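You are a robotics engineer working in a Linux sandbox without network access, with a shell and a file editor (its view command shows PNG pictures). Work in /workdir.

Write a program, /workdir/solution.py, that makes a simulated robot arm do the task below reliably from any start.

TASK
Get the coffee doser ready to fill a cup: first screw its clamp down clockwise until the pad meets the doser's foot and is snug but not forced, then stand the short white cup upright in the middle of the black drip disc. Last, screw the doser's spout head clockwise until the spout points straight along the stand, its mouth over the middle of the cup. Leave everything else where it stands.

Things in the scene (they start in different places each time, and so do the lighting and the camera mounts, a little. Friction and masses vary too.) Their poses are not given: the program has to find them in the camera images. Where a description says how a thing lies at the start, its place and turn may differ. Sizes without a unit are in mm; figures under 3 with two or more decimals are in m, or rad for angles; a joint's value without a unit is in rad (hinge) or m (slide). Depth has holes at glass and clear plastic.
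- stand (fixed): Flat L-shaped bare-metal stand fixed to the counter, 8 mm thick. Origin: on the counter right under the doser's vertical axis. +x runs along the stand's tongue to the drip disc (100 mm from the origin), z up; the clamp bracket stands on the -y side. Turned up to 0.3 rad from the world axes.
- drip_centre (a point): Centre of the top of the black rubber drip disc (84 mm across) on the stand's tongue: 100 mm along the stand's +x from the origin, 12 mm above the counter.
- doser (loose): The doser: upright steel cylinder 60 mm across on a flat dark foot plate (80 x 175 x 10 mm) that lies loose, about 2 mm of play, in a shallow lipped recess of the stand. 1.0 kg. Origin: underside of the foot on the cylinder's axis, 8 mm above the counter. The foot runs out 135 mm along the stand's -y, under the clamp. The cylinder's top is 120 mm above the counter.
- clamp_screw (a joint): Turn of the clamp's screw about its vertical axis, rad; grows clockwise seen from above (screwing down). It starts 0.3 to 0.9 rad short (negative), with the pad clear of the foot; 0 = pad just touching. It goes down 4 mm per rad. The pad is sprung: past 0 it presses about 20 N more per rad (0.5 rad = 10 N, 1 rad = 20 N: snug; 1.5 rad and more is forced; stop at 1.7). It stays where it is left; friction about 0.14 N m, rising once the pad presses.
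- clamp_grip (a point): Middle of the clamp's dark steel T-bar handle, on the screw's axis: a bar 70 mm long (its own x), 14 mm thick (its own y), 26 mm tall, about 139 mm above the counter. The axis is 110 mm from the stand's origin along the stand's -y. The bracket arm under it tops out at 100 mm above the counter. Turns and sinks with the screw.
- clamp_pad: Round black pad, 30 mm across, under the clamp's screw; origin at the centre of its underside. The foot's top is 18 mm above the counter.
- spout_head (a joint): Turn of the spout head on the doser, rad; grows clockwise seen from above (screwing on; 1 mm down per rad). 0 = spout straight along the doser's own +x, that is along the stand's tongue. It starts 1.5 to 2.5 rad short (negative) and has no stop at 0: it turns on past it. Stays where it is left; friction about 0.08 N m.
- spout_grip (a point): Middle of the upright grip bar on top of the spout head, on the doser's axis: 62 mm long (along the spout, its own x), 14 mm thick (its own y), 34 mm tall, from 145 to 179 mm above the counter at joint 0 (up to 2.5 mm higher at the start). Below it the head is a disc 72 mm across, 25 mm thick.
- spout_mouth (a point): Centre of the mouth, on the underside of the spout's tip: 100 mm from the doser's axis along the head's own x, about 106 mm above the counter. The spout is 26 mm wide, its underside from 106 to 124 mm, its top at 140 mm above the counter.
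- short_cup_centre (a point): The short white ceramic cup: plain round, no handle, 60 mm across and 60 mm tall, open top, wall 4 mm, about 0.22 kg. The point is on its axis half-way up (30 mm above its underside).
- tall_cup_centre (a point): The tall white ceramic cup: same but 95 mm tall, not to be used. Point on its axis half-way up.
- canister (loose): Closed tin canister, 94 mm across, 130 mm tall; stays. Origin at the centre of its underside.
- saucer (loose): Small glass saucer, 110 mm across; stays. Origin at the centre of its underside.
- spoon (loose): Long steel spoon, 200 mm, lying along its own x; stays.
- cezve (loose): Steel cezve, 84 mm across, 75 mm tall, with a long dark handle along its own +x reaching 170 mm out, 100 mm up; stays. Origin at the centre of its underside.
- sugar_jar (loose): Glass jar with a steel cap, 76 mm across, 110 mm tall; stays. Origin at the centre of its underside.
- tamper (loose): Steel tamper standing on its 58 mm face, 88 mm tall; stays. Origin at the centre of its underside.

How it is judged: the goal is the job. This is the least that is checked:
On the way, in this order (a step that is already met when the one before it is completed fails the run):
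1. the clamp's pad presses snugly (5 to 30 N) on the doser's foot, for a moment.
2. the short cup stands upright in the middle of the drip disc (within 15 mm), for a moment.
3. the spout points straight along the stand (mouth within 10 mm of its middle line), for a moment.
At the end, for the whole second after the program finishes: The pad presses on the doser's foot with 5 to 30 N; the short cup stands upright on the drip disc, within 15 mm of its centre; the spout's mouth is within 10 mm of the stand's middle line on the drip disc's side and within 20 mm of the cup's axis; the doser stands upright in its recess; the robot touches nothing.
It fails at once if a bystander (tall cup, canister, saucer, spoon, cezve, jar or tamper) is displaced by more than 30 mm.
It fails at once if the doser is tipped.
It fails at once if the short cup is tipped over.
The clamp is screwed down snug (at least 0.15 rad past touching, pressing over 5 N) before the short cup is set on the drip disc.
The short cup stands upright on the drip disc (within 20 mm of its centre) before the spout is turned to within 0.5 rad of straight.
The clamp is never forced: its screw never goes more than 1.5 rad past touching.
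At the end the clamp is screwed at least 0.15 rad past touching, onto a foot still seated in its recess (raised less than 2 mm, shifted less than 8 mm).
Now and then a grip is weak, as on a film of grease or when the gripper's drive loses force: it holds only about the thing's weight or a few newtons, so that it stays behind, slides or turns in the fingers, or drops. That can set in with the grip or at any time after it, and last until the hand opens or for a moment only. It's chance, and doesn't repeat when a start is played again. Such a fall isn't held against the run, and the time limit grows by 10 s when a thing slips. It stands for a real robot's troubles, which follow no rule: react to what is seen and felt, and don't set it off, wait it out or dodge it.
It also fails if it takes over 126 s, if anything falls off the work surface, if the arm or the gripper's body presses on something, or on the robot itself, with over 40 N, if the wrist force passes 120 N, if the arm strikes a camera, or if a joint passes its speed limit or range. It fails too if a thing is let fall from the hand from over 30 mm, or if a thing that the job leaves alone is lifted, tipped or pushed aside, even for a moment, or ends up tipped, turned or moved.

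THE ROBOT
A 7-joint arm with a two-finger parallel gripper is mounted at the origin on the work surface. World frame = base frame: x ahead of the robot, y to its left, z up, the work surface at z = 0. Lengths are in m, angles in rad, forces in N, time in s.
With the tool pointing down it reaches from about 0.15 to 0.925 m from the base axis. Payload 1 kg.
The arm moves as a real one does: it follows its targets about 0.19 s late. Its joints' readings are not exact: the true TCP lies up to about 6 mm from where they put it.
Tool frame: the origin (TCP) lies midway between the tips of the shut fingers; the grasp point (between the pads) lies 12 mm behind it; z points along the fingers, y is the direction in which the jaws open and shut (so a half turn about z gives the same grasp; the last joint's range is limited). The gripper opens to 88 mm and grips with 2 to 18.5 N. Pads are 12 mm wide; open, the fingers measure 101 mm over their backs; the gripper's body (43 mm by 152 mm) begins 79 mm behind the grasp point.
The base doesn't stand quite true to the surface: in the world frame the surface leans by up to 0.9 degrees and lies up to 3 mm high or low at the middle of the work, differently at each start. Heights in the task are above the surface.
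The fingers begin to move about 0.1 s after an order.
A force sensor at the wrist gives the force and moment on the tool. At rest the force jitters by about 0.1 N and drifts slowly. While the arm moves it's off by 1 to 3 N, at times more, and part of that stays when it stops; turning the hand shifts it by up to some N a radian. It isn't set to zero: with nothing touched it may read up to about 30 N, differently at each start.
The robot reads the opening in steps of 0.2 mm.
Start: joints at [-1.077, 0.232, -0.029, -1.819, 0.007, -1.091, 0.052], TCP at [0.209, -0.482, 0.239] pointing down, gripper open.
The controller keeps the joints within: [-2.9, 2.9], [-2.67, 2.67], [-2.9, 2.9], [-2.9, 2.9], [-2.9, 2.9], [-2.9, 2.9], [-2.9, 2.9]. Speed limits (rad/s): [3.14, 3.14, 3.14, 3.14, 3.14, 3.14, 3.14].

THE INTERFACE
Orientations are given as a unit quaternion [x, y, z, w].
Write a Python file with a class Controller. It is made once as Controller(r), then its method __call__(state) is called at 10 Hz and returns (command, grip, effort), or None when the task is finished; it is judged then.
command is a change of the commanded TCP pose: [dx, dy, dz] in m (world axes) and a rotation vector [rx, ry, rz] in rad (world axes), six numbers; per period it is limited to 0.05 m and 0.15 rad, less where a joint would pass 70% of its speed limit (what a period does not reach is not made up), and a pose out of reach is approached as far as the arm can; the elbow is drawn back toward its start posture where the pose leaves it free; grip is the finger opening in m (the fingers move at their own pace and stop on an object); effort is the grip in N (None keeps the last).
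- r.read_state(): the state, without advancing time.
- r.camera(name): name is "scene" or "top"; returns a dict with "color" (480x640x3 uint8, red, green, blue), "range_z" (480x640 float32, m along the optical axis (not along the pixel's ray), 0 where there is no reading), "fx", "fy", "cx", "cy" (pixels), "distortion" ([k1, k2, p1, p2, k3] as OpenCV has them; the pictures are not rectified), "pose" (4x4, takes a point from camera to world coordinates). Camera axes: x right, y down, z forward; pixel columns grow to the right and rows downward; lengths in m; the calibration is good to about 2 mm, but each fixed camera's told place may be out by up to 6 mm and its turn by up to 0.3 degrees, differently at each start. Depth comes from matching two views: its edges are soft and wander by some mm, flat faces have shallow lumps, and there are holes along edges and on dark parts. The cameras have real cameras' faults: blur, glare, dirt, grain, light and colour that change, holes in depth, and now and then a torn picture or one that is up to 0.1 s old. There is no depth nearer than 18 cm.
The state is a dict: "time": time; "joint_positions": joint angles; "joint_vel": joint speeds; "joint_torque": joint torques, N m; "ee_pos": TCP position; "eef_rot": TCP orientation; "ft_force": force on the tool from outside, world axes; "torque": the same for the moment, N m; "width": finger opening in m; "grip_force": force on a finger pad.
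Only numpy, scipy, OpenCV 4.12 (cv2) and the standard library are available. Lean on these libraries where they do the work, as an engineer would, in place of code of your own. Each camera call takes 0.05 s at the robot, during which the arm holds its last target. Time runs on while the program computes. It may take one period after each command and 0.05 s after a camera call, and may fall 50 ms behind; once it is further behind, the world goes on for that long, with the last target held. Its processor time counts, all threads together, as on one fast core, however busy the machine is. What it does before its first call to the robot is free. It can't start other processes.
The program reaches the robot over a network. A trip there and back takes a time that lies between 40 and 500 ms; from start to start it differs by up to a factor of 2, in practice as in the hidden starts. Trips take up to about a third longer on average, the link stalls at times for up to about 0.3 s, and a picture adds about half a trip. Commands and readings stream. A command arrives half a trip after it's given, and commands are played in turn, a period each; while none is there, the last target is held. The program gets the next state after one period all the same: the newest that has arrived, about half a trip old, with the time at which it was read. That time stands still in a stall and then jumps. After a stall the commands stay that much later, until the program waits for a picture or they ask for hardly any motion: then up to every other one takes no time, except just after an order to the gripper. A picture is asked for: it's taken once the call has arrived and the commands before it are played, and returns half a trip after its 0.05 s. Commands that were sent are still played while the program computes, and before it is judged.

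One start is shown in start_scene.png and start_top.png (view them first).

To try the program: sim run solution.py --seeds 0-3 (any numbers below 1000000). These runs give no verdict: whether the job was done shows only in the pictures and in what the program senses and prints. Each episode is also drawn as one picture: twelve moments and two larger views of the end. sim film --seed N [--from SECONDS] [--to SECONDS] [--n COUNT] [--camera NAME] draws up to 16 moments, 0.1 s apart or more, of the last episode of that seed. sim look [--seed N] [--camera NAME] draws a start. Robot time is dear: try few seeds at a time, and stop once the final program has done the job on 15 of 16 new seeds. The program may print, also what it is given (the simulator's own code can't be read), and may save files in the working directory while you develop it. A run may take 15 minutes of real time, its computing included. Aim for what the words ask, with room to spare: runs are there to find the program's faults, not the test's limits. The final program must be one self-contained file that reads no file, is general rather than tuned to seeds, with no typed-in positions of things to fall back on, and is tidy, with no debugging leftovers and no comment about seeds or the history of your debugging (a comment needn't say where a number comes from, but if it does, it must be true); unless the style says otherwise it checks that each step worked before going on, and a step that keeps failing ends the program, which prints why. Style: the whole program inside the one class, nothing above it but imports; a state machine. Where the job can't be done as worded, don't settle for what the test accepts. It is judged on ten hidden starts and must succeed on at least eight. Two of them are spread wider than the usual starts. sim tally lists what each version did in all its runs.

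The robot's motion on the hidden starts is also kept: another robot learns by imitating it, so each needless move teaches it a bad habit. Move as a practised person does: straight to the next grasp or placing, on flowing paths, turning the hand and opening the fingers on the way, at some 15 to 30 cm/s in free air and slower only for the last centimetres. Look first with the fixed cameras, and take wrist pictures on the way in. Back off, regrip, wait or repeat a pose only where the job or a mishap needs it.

View /workdir/start_scene.png

View /workdir/start_top.png

```bash
cd /workdir; ls -la; sim --help; sim run --help; sim look --help; sim film --help; nproc; python3 -c "import sys,numpy,scipy,cv2;print(sys.version,numpy.__version__,scipy.__version__,cv2.__version__)"; python3 -c "import matplotlib"
```

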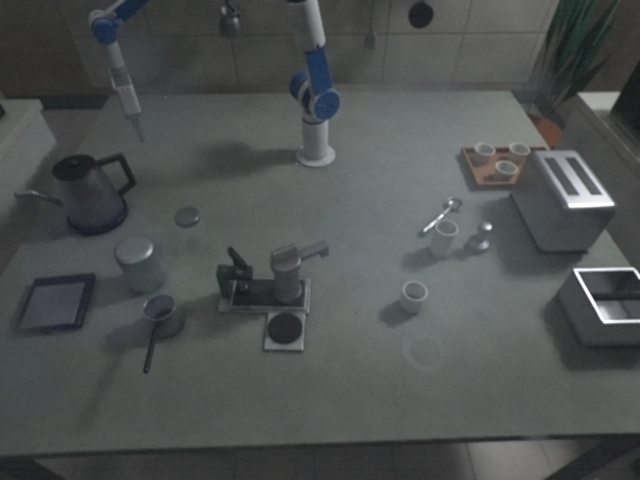

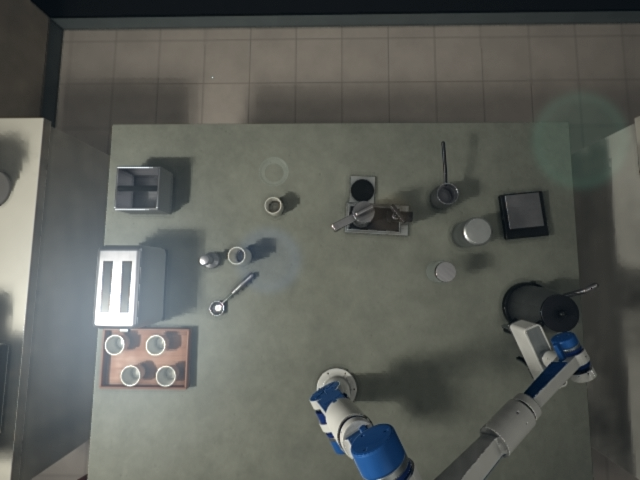

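```text
total 628
drwxr-xr-x  3 agent agent   4096 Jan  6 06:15 .
drwxr-xr-x 23 root  root    4096 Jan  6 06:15 ..
drwxr-xr-x  2 agent agent   4096 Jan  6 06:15 pics
-rw-r--r--  1 agent agent 305865 Jan  1  1970 start_scene.png
-rw-r--r--  1 agent agent 323353 Jan  1  1970 start_top.png
usage: sim [-h] {run,look,film,tally} ...

positional arguments:
  {run,look,film,tally}

options:
  -h, --help            show this help message and exit
usage: sim run [-h] [--seeds SEEDS] [--film] program

positional arguments:
  program

options:
  -h, --help     show this help message and exit
  --seeds SEEDS
  --film
usage: sim look [-h] [--seed SEED] [--camera CAMERA]

options:
  -h, --help       show this help message and exit
  --seed SEED
  --camera CAMERA
usage: sim film [-h] [--seed SEED] [--from START] [--to STOP] [--n N]
                [--camera CAMERA]

options:
  -h, --help       show this help message and exit
  --seed SEED
  --from START
  --to STOP
  --n N
  --camera CAMERA
4
3.13.15 (main, Aug  5 2026, 12:25:43) [GCC 15.3.0] 2.3.5 1.16.1 4.12.0
Traceback (most recent call last):
  File "<string>", line 1, in <module>
    import matplotlib
ModuleNotFoundError: No module named 'matplotlib'
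```

```bash
cd /workdir; mkdir -p data; cat > cap.py <<'E'
import numpy as np, pickle, time, os
class Controller:
    def __init__(s, r):
        s.r=r
    def __call__(s, st):
        out={'st':st,'scene':[],'top':[]}
        for i in range(3):
            for n in ('top','scene'):
                out[n].append(s.r.camera(n)); print(n, s.r.read_state()['time'])
        k=len([f for f in os.listdir('data') if f.startswith('cap')])
        fn='data/cap_%d.pkl'%(time.time_ns())
        pickle.dump(out,open(fn,'wb')); print(fn)
        print(st)
        for n in ('top','scene'):
            c=out[n][0]; print({k:v for k,v in c.items() if k not in('color','range_z')})
        return None
E
time sim run cap.py --seeds 0-3; ls pics data; sim tally
```

```text
seed 0: ran (3.8 s)
  peaks (forces smoothed over 0.04 s; joint_speed as a share of its limit): {'wrist_N': 0.01, 'joint_speed': 0.0}
  printed:
    top 0.2667
    scene 0.7167
    top 1.125
    scene 1.55
    top 1.925
    scene 2.3917
    data/cap_1799216173546028786.pkl
    {'time': 0.0, 'joint_positions': array([-1.07750716,  0.23214732, -0.0286095 , -1.81943937,  0.00759375,
           -1.09107718,  0.05212129]), 'joint_vel': array([-2.66980022e-03, -1.06919827e-03, -2.18312647e-03,  9.36180332e-05,
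            1.39566642e-03,  3.99734944e-03,  1.29804195e-04]), 'joint_torque': array([-5.54893202e-02, -1.07165588e+01, -3.65916956e-01,  6.67603755e+00,
           -2.22819477e-01,  4.35393920e-02,  3.64567037e-03]), 'ee_pos': array([ 0.20922802, -0.48141504,  0.2381435 ]), 'eef_rot': array([ 8.36193332e-01, -5.48434564e-01, -3.79829879e-04, -3.09671673e-04]), 'ft_force': array([  3.83202624,   7.42087693, -12.43352303]), 'torque': array([ 0.23873267, -0.00997938,  0.06644967]), 'grip_force': 0.0, 'width': 0.088077}
    {'fx': 352.16666666666663, 'fy': 352.16666666666663, 'cx': 328.5466666666667, 'cy': 232.38666666666666, 'distortion': array([0., 0., 0., 0., 0.]), 'pose': array([[-0.00735025, -0.9963491 ,  0.08505552,  0.4155368 ],
           [-0.99995358,  0.00785344,  0.00558299, -0.00749771],
           [-0.00623058, -0.08501053, -0.99636057,  1.25538939],
           [ 0.        ,  0.        ,  0.        ,  1.        ]])}
    {'fx': 426.15999999999997, 'fy': 426.15999999999997, 'cx': 319.5, 'cy': 239.5, 'distortion': array([-0.05,  0.06,  0.  ,  0.  ,  0.  ]), 'pose': array([[ 0.0469333 ,  0.73798356, -0.67318462,  1.22362953],
           [ 0.99879887, -0.0251754 ,  0.04203587, -0.03070926],
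           [ 0.01407408, -0.67434892, -0.73827871,  0.90821885],
           [ 0.        ,  0.        ,  0.        ,  1.        ]])}
seed 1: ran (3.63 s)
  peaks (forces smoothed over 0.04 s; joint_speed as a share of its limit): {'wrist_N': 0.01, 'joint_speed': 0.0}
  printed:
    top 0.2833
    scene 0.6333
    top 1.0
    scene 1.3833
    top 1.8167
    scene 2.1917
    data/cap_1799216173840035662.pkl
    {'time': 0.0, 'joint_positions': array([-1.07750777,  0.23151753, -0.02864693, -1.82032944,  0.00758528,
           -1.0910353 ,  0.0520941 ]), 'joint_vel': array([-0.0019714 , -0.00040897,  0.00274342,  0.00153194,  0.00089967,
            0.00222208,  0.00134472]), 'joint_torque': array([ 1.11960157e-01, -1.30220991e+01, -2.68916642e-01,  5.88572874e+00,
           -2.06275096e-01,  4.05510890e-02,  3.53907780e-03]), 'ee_pos': array([ 0.20900866, -0.48103201,  0.23811254]), 'eef_rot': array([ 8.36190047e-01, -5.48439466e-01, -4.74002174e-04, -3.64967500e-04]), 'ft_force': array([ 1.12048618, -7.03480915, -3.20508012]), 'torque': array([ 0.02002578, -0.00433484,  0.00643289]), 'grip_force': 0.0, 'width': 0.088077}
    {'fx': 352.16666666666663, 'fy': 352.16666666666663, 'cx': 328.5466666666667, 'cy': 232.38666666666666, 'distortion': array([0., 0., 0., 0., 0.]), 'pose': array([[-2.01390799e-02, -9.96379476e-01,  8.25975562e-02,
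             4.13540923e-01],
           [-9.99796013e-01,  2.01968875e-02, -1.35688395e-04,
             1.46045097e-02],
           [-1.53301642e-03, -8.25834400e-02, -9.96582975e-01,
             1.27496442e+00],
           [ 0.00000000e+00,  0.00000000e+00,  0.00000000e+00,
             1.00000000e+00]])}
    {'fx': 426.15999999999997, 'fy': 426.15999999999997, 'cx': 319.5, 'cy': 239.5, 'distortion': array([-0.05,  0.06,  0.  ,  0.  ,  0.  ]), 'pose': array([[ 0.08687031,  0.71263952, -0.69613107,  1.23689546],
           [ 0.99620416, -0.05824694,  0.06468823, -0.04383   ],
           [ 0.00555188, -0.69910815, -0.71499438,  0.85855895],
           [ 0.        ,  0.        ,  0.        ,  1.        ]])}
seed 2: ran (4.84 s)
  peaks (forces smoothed over 0.04 s; joint_speed as a share of its limit): {'wrist_N': 0.01, 'joint_speed': 0.0}
  printed:
    top 0.3667
    scene 0.9417
    top 1.5
    scene 2.1583
    top 2.7417
    scene 3.35
    data/cap_1799216174775650903.pkl
    {'time': 0.0, 'joint_positions': array([-1.07747185,  0.23215988, -0.02861564, -1.81944096,  0.00758577,
           -1.09103047,  0.05210335]), 'joint_vel': array([ 0.00170564,  0.00094345,  0.0013625 , -0.00173484,  0.00123142,
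            0.00084836,  0.0005141 ]), 'joint_torque': array([-9.46481414e-02, -1.07079202e+01, -3.92226014e-01,  6.67797681e+00,
           -2.24729806e-01,  4.45996975e-02, -6.01310237e-04]), 'ee_pos': array([ 0.20924588, -0.48142095,  0.23813667]), 'eef_rot': array([ 8.36207313e-01, -5.48413262e-01, -3.67996806e-04, -2.97613185e-04]), 'ft_force': array([ -0.28601252,  -2.71336474, -10.65954036]), 'torque': array([ 0.07101406, -0.15570294,  0.03692436]), 'grip_force': 0.0, 'width': 0.088077}
    {'fx': 352.16666666666663, 'fy': 352.16666666666663, 'cx': 328.5466666666667, 'cy': 232.38666666666666, 'distortion': array([0., 0., 0., 0., 0.]), 'pose': array([[ 0.01452512, -0.9955502 ,  0.09310647,  0.4057603 ],
           [-0.99977146, -0.01592099, -0.0142669 ,  0.01720312],
           [ 0.01568577, -0.09287796, -0.99555394,  1.27844954],
           [ 0.        ,  0.        ,  0.        ,  1.        ]])}
    {'fx': 426.15999999999997, 'fy': 426.15999999999997, 'cx': 319.5, 'cy': 239.5, 'distortion': array([-0.05,  0.06,  0.  ,  0.  ,  0.  ]), 'pose': array([[ 0.04127025,  0.73483812, -0.67698575,  1.24033754],
           [ 0.99913933, -0.03317902,  0.02489495, -0.02625472],
           [-0.00416796, -0.6774305 , -0.73557497,  0.89282069],
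           [ 0.        ,  0.        ,  0.        ,  1.        ]])}
seed 3: ran (3.92 s)
  peaks (forces smoothed over 0.04 s; joint_speed as a share of its limit): {'wrist_N': 0.01, 'joint_speed': 0.0}
  printed:
    top 0.3167
    scene 0.7167
    top 1.1
    scene 1.6
    top 2.05
    scene 2.4917
    data/cap_1799216173878546914.pkl
    {'time': 0.0, 'joint_positions': array([-1.07747971,  0.23216844, -0.0286168 , -1.82031603,  0.00762302,
           -1.09103343,  0.05210762]), 'joint_vel': array([ 0.00017049,  0.00129026, -0.00088357, -0.00113574, -0.00028098,
           -0.00155463, -0.00031161]), 'joint_torque': array([-1.55149349e-01, -1.08993888e+01, -4.59312170e-01,  5.84508718e+00,
           -2.30288242e-01,  3.23994541e-02,  4.42173512e-03]), 'ee_pos': array([ 0.20905123, -0.48102801,  0.23777585]), 'eef_rot': array([ 8.36197095e-01, -5.48428281e-01, -7.43407153e-04, -5.33790449e-04]), 'ft_force': array([ 3.49061623, -0.03337495,  0.28820506]), 'torque': array([-0.00420821, -0.04691345,  0.02541431]), 'grip_force': 0.0, 'width': 0.088077}
    {'fx': 352.16666666666663, 'fy': 352.16666666666663, 'cx': 328.5466666666667, 'cy': 232.38666666666666, 'distortion': array([0., 0., 0., 0., 0.]), 'pose': array([[ 0.02355128, -0.99690102,  0.07505795,  0.40313449],
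           [-0.99964274, -0.02253381,  0.01437399,  0.00819428],
           [-0.0126381 , -0.07536966, -0.99707557,  1.27634819],
           [ 0.        ,  0.        ,  0.        ,  1.        ]])}
    {'fx': 426.15999999999997, 'fy': 426.15999999999997, 'cx': 319.5, 'cy': 239.5, 'distortion': array([-0.05,  0.06,  0.  ,  0.  ,  0.  ]), 'pose': array([[ 5.21700980e-02,  7.43926020e-01, -6.66222454e-01,
             1.22856274e+00],
           [ 9.98638043e-01, -3.92535444e-02,  3.43688679e-02,
            -3.62818021e-02],
           [-5.83697633e-04, -6.67108114e-01, -7.44960685e-01,
             9.01421977e-01],
           [ 0.00000000e+00,  0.00000000e+00,  0.00000000e+00,
             1.00000000e+00]])}
4 run
data:
cap_1799216173546028786.pkl
cap_1799216173840035662.pkl
cap_1799216173878546914.pkl
cap_1799216174775650903.pkl

pics:
version 1, cap.py: 4 runs, on seeds 0-3; peak wrist force 0 N, highest fall 0 mm, largest shift of a thing to be left alone 0 mm
The program as it stands hasn't run.

real	0m28.706s
user	0m0.039s
sys	0m0.016s
```

```bash
cd /workdir; cat > util.py <<'E'
import numpy as np, cv2, pickle, glob
def cloud(c):
    u,v=np.meshgrid(np.arange(640.),np.arange(480.))
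    K=np.array([[c['fx'],0,c['cx']],[0,c['fy'],c['cy']],[0,0,1]])
    n=cv2.undistortPoints(np.stack([u,v],-1).reshape(-1,1,2),K,np.array(c['distortion'],float)).reshape(480,640,2)
    z=c['range_z']; P=np.dstack([n[...,0]*z,n[...,1]*z,z])
    return P@c['pose'][:3,:3].T+c['pose'][:3,3], z>0
def proj(c,P):
    T=np.linalg.inv(c['pose']); K=np.array([[c['fx'],0,c['cx']],[0,c['fy'],c['cy']],[0,0,1]])
    return cv2.projectPoints(np.array(P,float).reshape(-1,3)@T[:3,:3].T+T[:3,3],np.zeros(3),np.zeros(3),K,np.array(c['distortion'],float))[0].reshape(-1,2)
def hcol(z,ok,lo=-.01,hi=.19):
    im=cv2.applyColorMap(np.clip((z-lo)/(hi-lo)*255,0,255).astype(np.uint8),cv2.COLORMAP_TURBO); im[~ok]=0; return im
E
cat > v.py <<'E'
from util import *
fs=sorted(glob.glob('data/cap*'))
rows=[]
for f in fs[:4]:
    d=pickle.load(open(f,'rb')); r=[]
    for n in('top','scene'):
        c=d[n][0];P,ok=cloud(c)
        r+= [c['color'][...,::-1],hcol(P[...,2],ok)]
    rows.append(r)
cv2.imwrite('a.png',np.vstack([np.hstack(r[:2]) for r in rows[:3]]))
cv2.imwrite('b.png',np.vstack([np.hstack(r[2:]) for r in rows[:3]]))
E
python3 v.py
```

View /workdir/a.png

View /workdir/b.png

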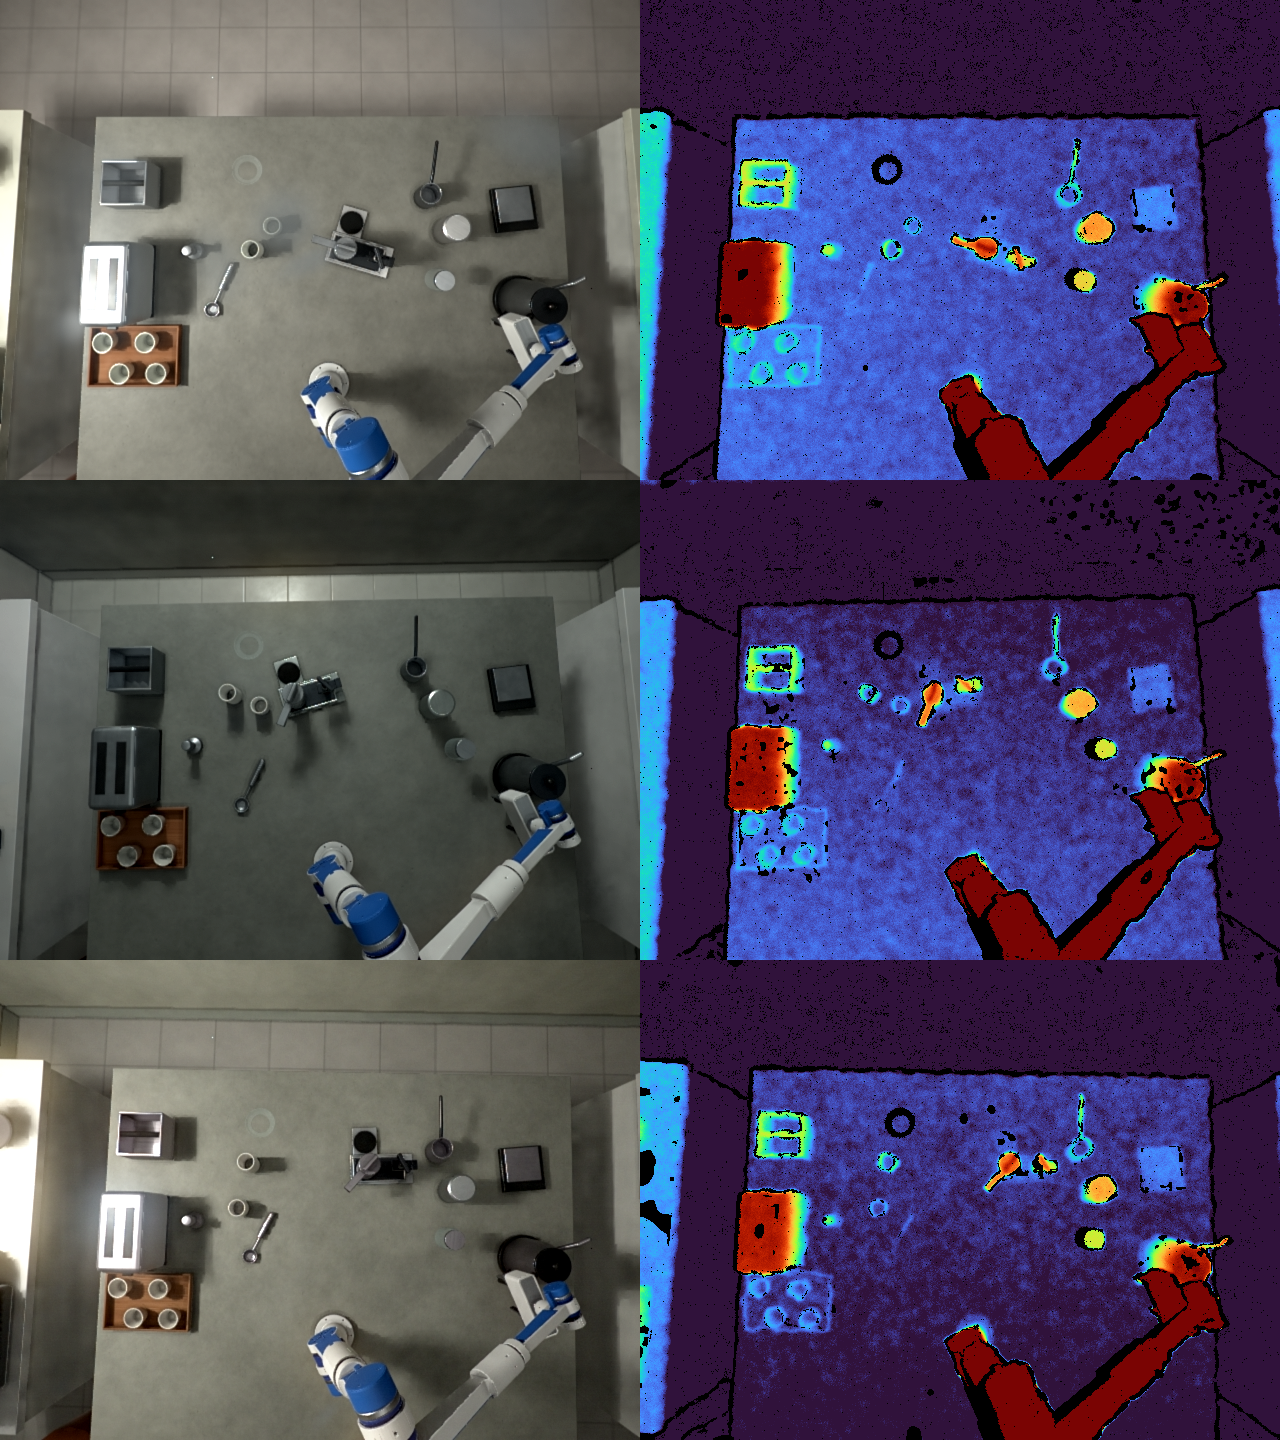

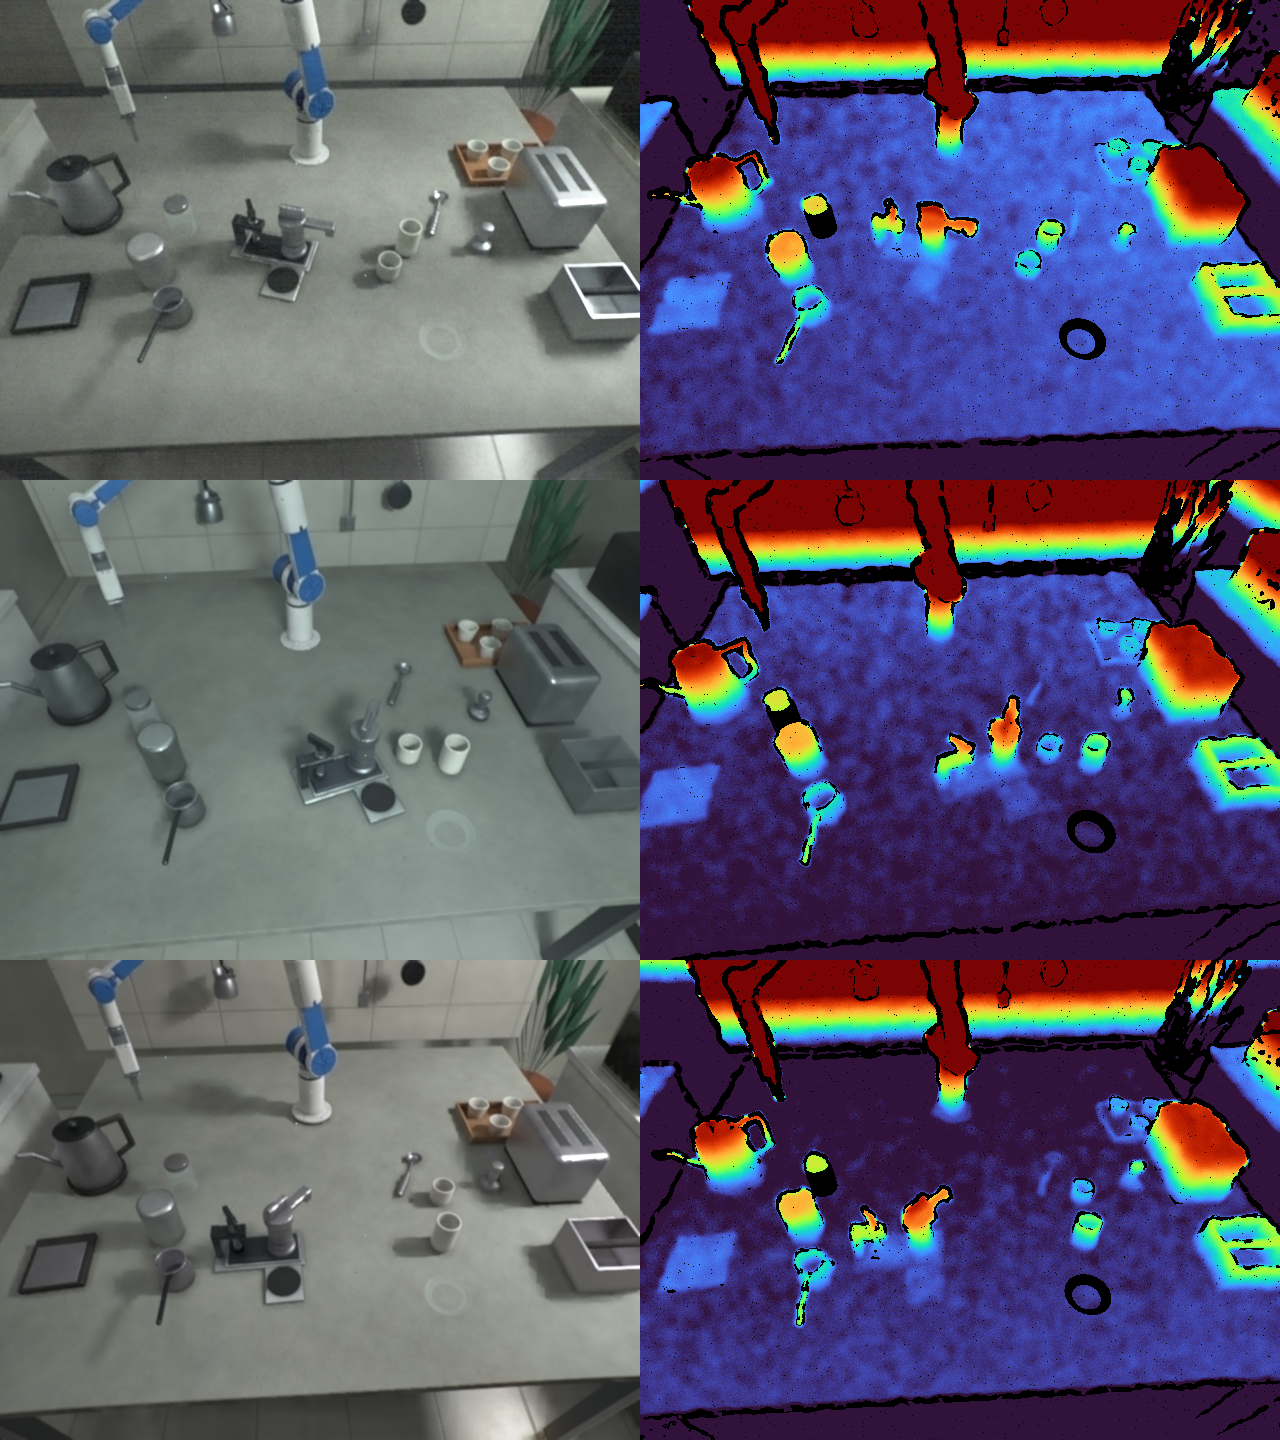

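```bash
cd /workdir; sed -i 's/range(3)/range(2)/; /print(st)/,/print({k/d; s/; print(n, s.r.read_state.*//' cap.py; sim run cap.py --seeds 4-19 > cap.log; python3 - <<'E'
import re,os
t=open('cap.log').read()
for s,f in re.findall(r'seed (\d+):.*?(data/cap_\d+.pkl)',t,re.S): os.rename(f,'data/s%03d.pkl'%int(s))
for s,f in enumerate(['1799216173546028786','1799216173840035662','1799216174775650903','1799216173878546914']): os.rename('data/cap_%s.pkl'%f,'data/s%03d.pkl'%s)
E
ls data
cat > v.py <<'E'
from util import *
import sys
fs=sorted(glob.glob('data/s*'))
ims=[]
for f in fs:
    d=pickle.load(open(f,'rb'))
    ims.append(d['top'][0]['color'][100:340,140:520,::-1])
cv2.imwrite('a.png',np.vstack([np.hstack(ims[i:i+4]) for i in range(0,20,4)]))
rows=[]
for f in fs[:3]:
    d=pickle.load(open(f,'rb')); r=[]
    for n in('top','scene'):
        c=d[n][0];P,ok=cloud(c)
        m=ok&(P[...,2]>.15)&(P[...,2]<.2)&(abs(P[...,1])<.2)&(P[...,0]>.3)&(P[...,0]<.7)
        p=np.median(P[m],0)+[0.01,-.02,-.1]; u,v=proj(c,p)[0].astype(int)
        for im in [c['color'][...,::-1],hcol(P[...,2],ok)]:
            r.append(cv2.resize(im[v-55:v+55,u-60:u+60],None,fx=4,fy=4,interpolation=cv2.INTER_CUBIC))
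    rows.append(np.hstack(r))
cv2.imwrite('b.png',np.vstack(rows))
E
python3 v.py
```

View /workdir/a.png

View /workdir/b.png

```text
s000.pkl
s001.pkl
s002.pkl
s003.pkl
s004.pkl
s005.pkl
s006.pkl
s007.pkl
s008.pkl
s009.pkl
s010.pkl
s011.pkl
s012.pkl
s013.pkl
s014.pkl
s015.pkl
s016.pkl
s017.pkl
s018.pkl
s019.pkl
```

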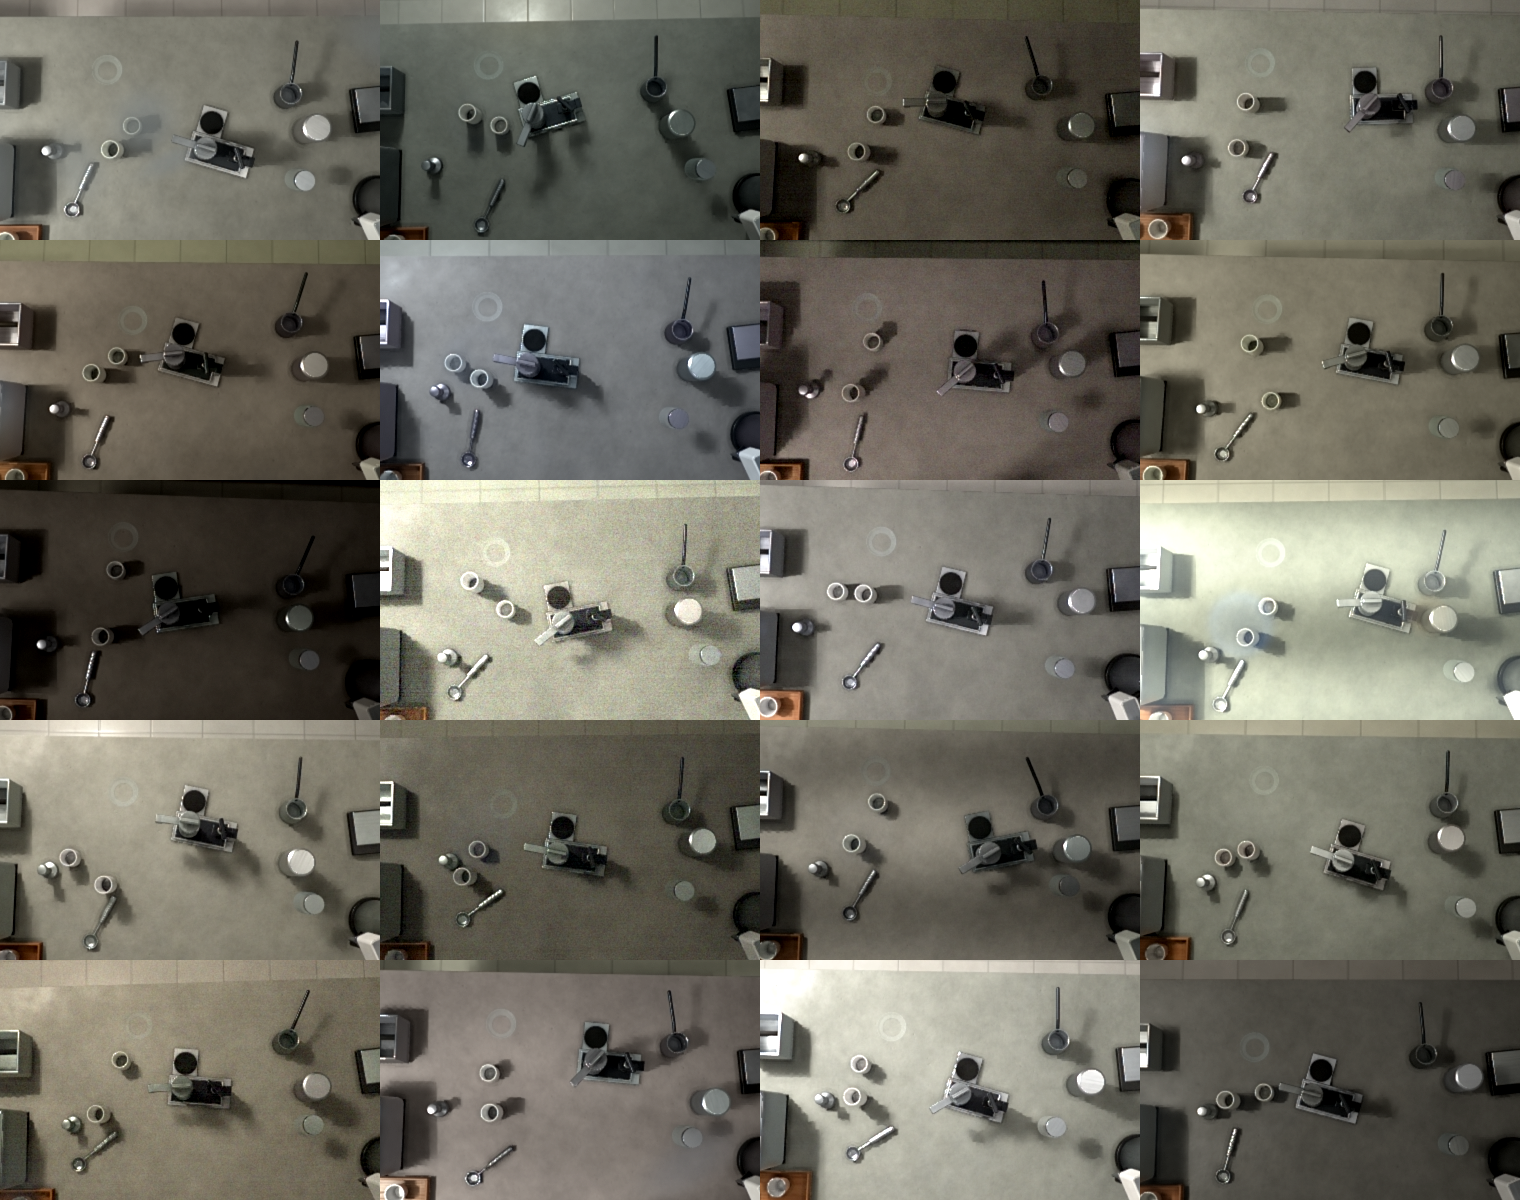

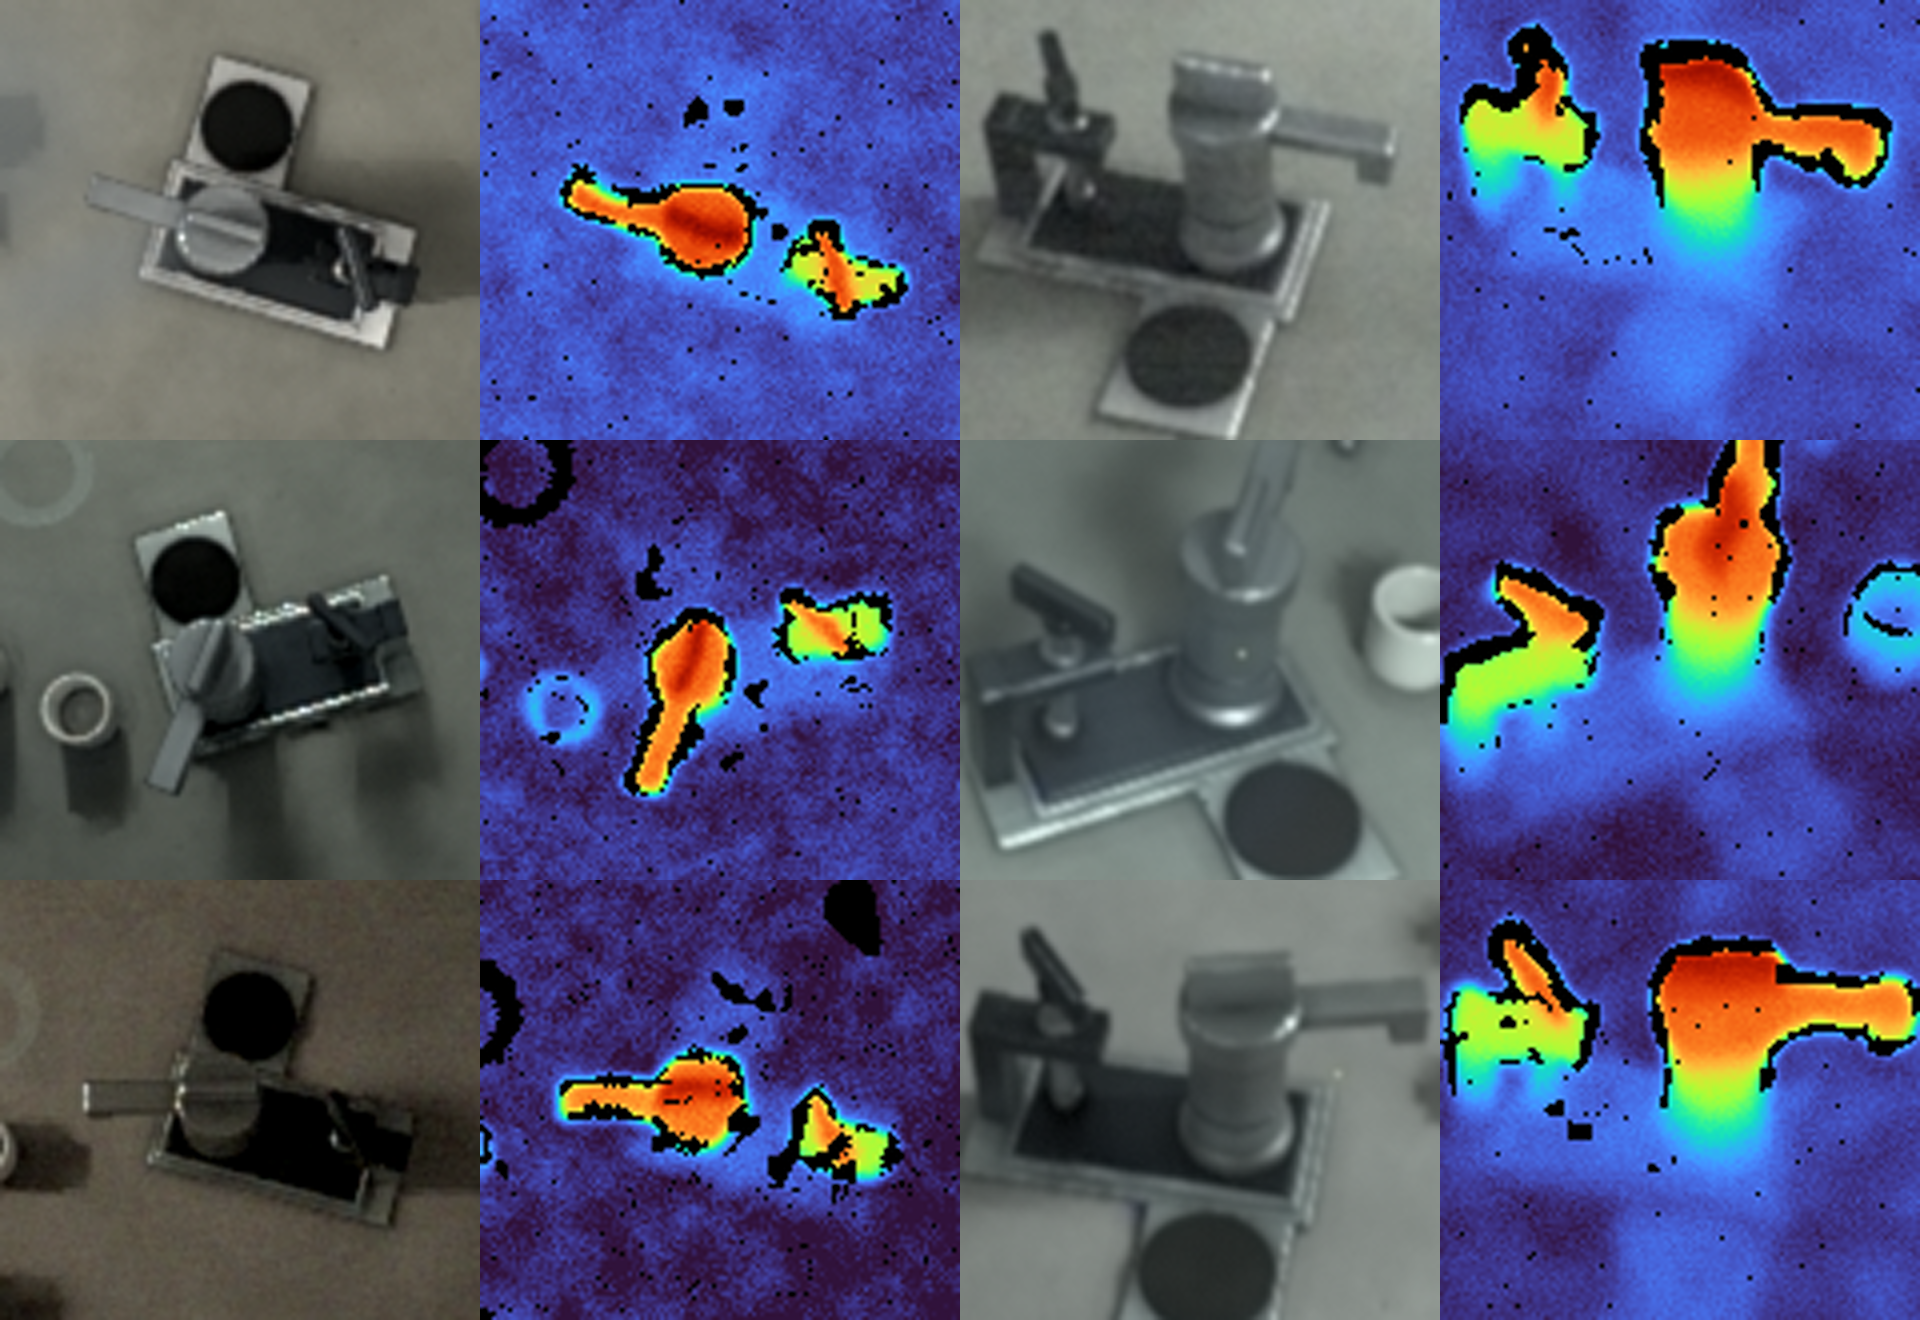

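```bash
cd /workdir; cat > p1.py <<'E'
from util import *
np.set_printoptions(precision=4,suppress=True,linewidth=200)
res=[]
for f in sorted(glob.glob('data/s*')):
    d=pickle.load(open(f,'rb')); o=[]
    for n in('top','scene'):
      for k in (0,1):
        c=d[n][k];P,ok=cloud(c)
        m=ok&(abs(P[...,2])<.03)&(P[...,0]>.15)&(P[...,0]<.8)&(abs(P[...,1])<.5)
        Q=P[m];A=np.c_[Q[:,0]-.5,Q[:,1],np.ones(len(Q))];w=np.ones(len(Q),bool)
        for t in(.012,.008,.006,.006):
            co=np.linalg.lstsq(A[w],Q[w,2],rcond=None)[0];w=abs(A@co-Q[:,2])<t
        o+=list(co*1000)+[1000*np.std((A@co-Q[:,2])[w])]
        if k==0 and len(res)<6: res.append(hcol(P[...,2]-(co[0]*(P[...,0]-.5)+co[1]*P[...,1]+co[2]),ok,-.012,.012))
    print(f,np.round(o,1))
cv2.imwrite('a.png',np.vstack([np.hstack(res[0::2]),np.hstack(res[1::2])]))
E
python3 p1.py
```

View /workdir/a.png

```text
data/s000.pkl [-1.2 10.   8.1  2.9 -1.4 10.3  8.1  2.9 -8.1 12.6  6.6  2.6 -6.5 12.5  6.6  2.6]
data/s001.pkl [-13.3   3.9  -2.    2.9 -13.3   5.   -2.    2.9 -10.7   2.5  -3.8   2.6 -10.1   2.1  -3.8   2.6]
data/s002.pkl [ 5.4 10.8 -5.7  3.   5.8 10.9 -5.7  2.9  2.7 15.7 -1.   2.6  3.2 15.6 -1.1  2.6]
data/s003.pkl [14.3  0.8 -2.6  2.9 14.3  0.9 -2.7  2.9 16.1  2.8 -5.4  2.6 16.3  1.9 -5.2  2.6]
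data/s004.pkl [ -9.9  -3.    0.8   3.  -10.3  -1.9   0.9   3.  -11.2  -1.6   6.8   2.7 -11.3  -1.4   6.6   2.6]
data/s005.pkl [-1.7 13.5 -4.5  2.9 -1.9 13.8 -4.4  2.9 -2.9 11.4 -0.6  2.6 -2.8 11.3 -0.8  2.5]
data/s006.pkl [-10.2  -1.3   4.3   2.9 -10.2  -1.4   4.3   2.9  -8.7   2.6   1.1   2.5  -8.6   2.5   1.2   2.6]
data/s007.pkl [11.1 11.8 -0.5  2.9 11.3 11.9 -0.4  2.9  2.9 13.4  5.9  2.5  3.1 13.1  6.1  2.5]
data/s008.pkl [-4.9 -1.   6.8  2.9 -5.5 -1.2  6.7  2.9 -3.4 -5.1 -0.7  2.6 -4.2 -5.4 -1.   2.6]
data/s009.pkl [-9.3 -5.9  1.   2.9 -9.5 -6.5  0.8  2.9 -9.5 -1.1  2.3  2.6 -9.4 -1.2  2.3  2.6]
data/s010.pkl [-11.4   9.2   4.7   2.9 -11.2   9.4   4.5   2.9  -7.4   6.8  -1.2   2.6  -7.5   6.9  -1.2   2.6]
data/s011.pkl [ 3.1 -5.8 -1.5  2.9  1.4 -6.3 -1.5  2.9  2.  -5.8  0.8  2.6  1.6 -5.7  0.6  2.5]
data/s012.pkl [ 12.9  -4.   -2.3   2.9  14.4  -4.   -2.2   2.9  15.3 -10.3  -7.4   2.6  15.  -10.   -7.3   2.6]
data/s013.pkl [-4.6  4.3 -0.9  2.9 -3.6  4.4 -0.7  2.9 -7.9  3.2 -6.   2.6 -7.   2.4 -6.2  2.7]
data/s014.pkl [ 6.1 -6.7 -4.3  2.9  6.3 -6.8 -4.3  2.9  7.5 -2.4  7.2  2.6  5.9 -1.6  7.2  2.5]
data/s015.pkl [ -0.7  13.7   2.4   2.9  -0.8  13.2   2.4   2.9   3.7  14.6 -11.4   2.6   3.4  14.6 -11.4   2.6]
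data/s016.pkl [-2.6 -8.9  0.1  2.9 -3.  -8.9  0.2  2.9 -4.1 -3.4 -3.1  2.6 -4.6 -3.5 -3.1  2.6]
data/s017.pkl [ 0.1 14.1  1.1  2.9  1.2 14.6  1.2  2.9  5.5 11.  -0.4  2.6  5.8 11.3 -0.6  2.6]
data/s018.pkl [11.8  5.9 -4.8  2.9 11.7  5.2 -4.8  2.9 13.8  4.8 -0.9  2.6 14.6  4.7 -0.9  2.5]
data/s019.pkl [ 7.7  8.9 -4.7  2.9  8.1  9.4 -4.6  2.9  5.3  7.8  0.1  2.5  5.   7.6  0.   2.6]
```

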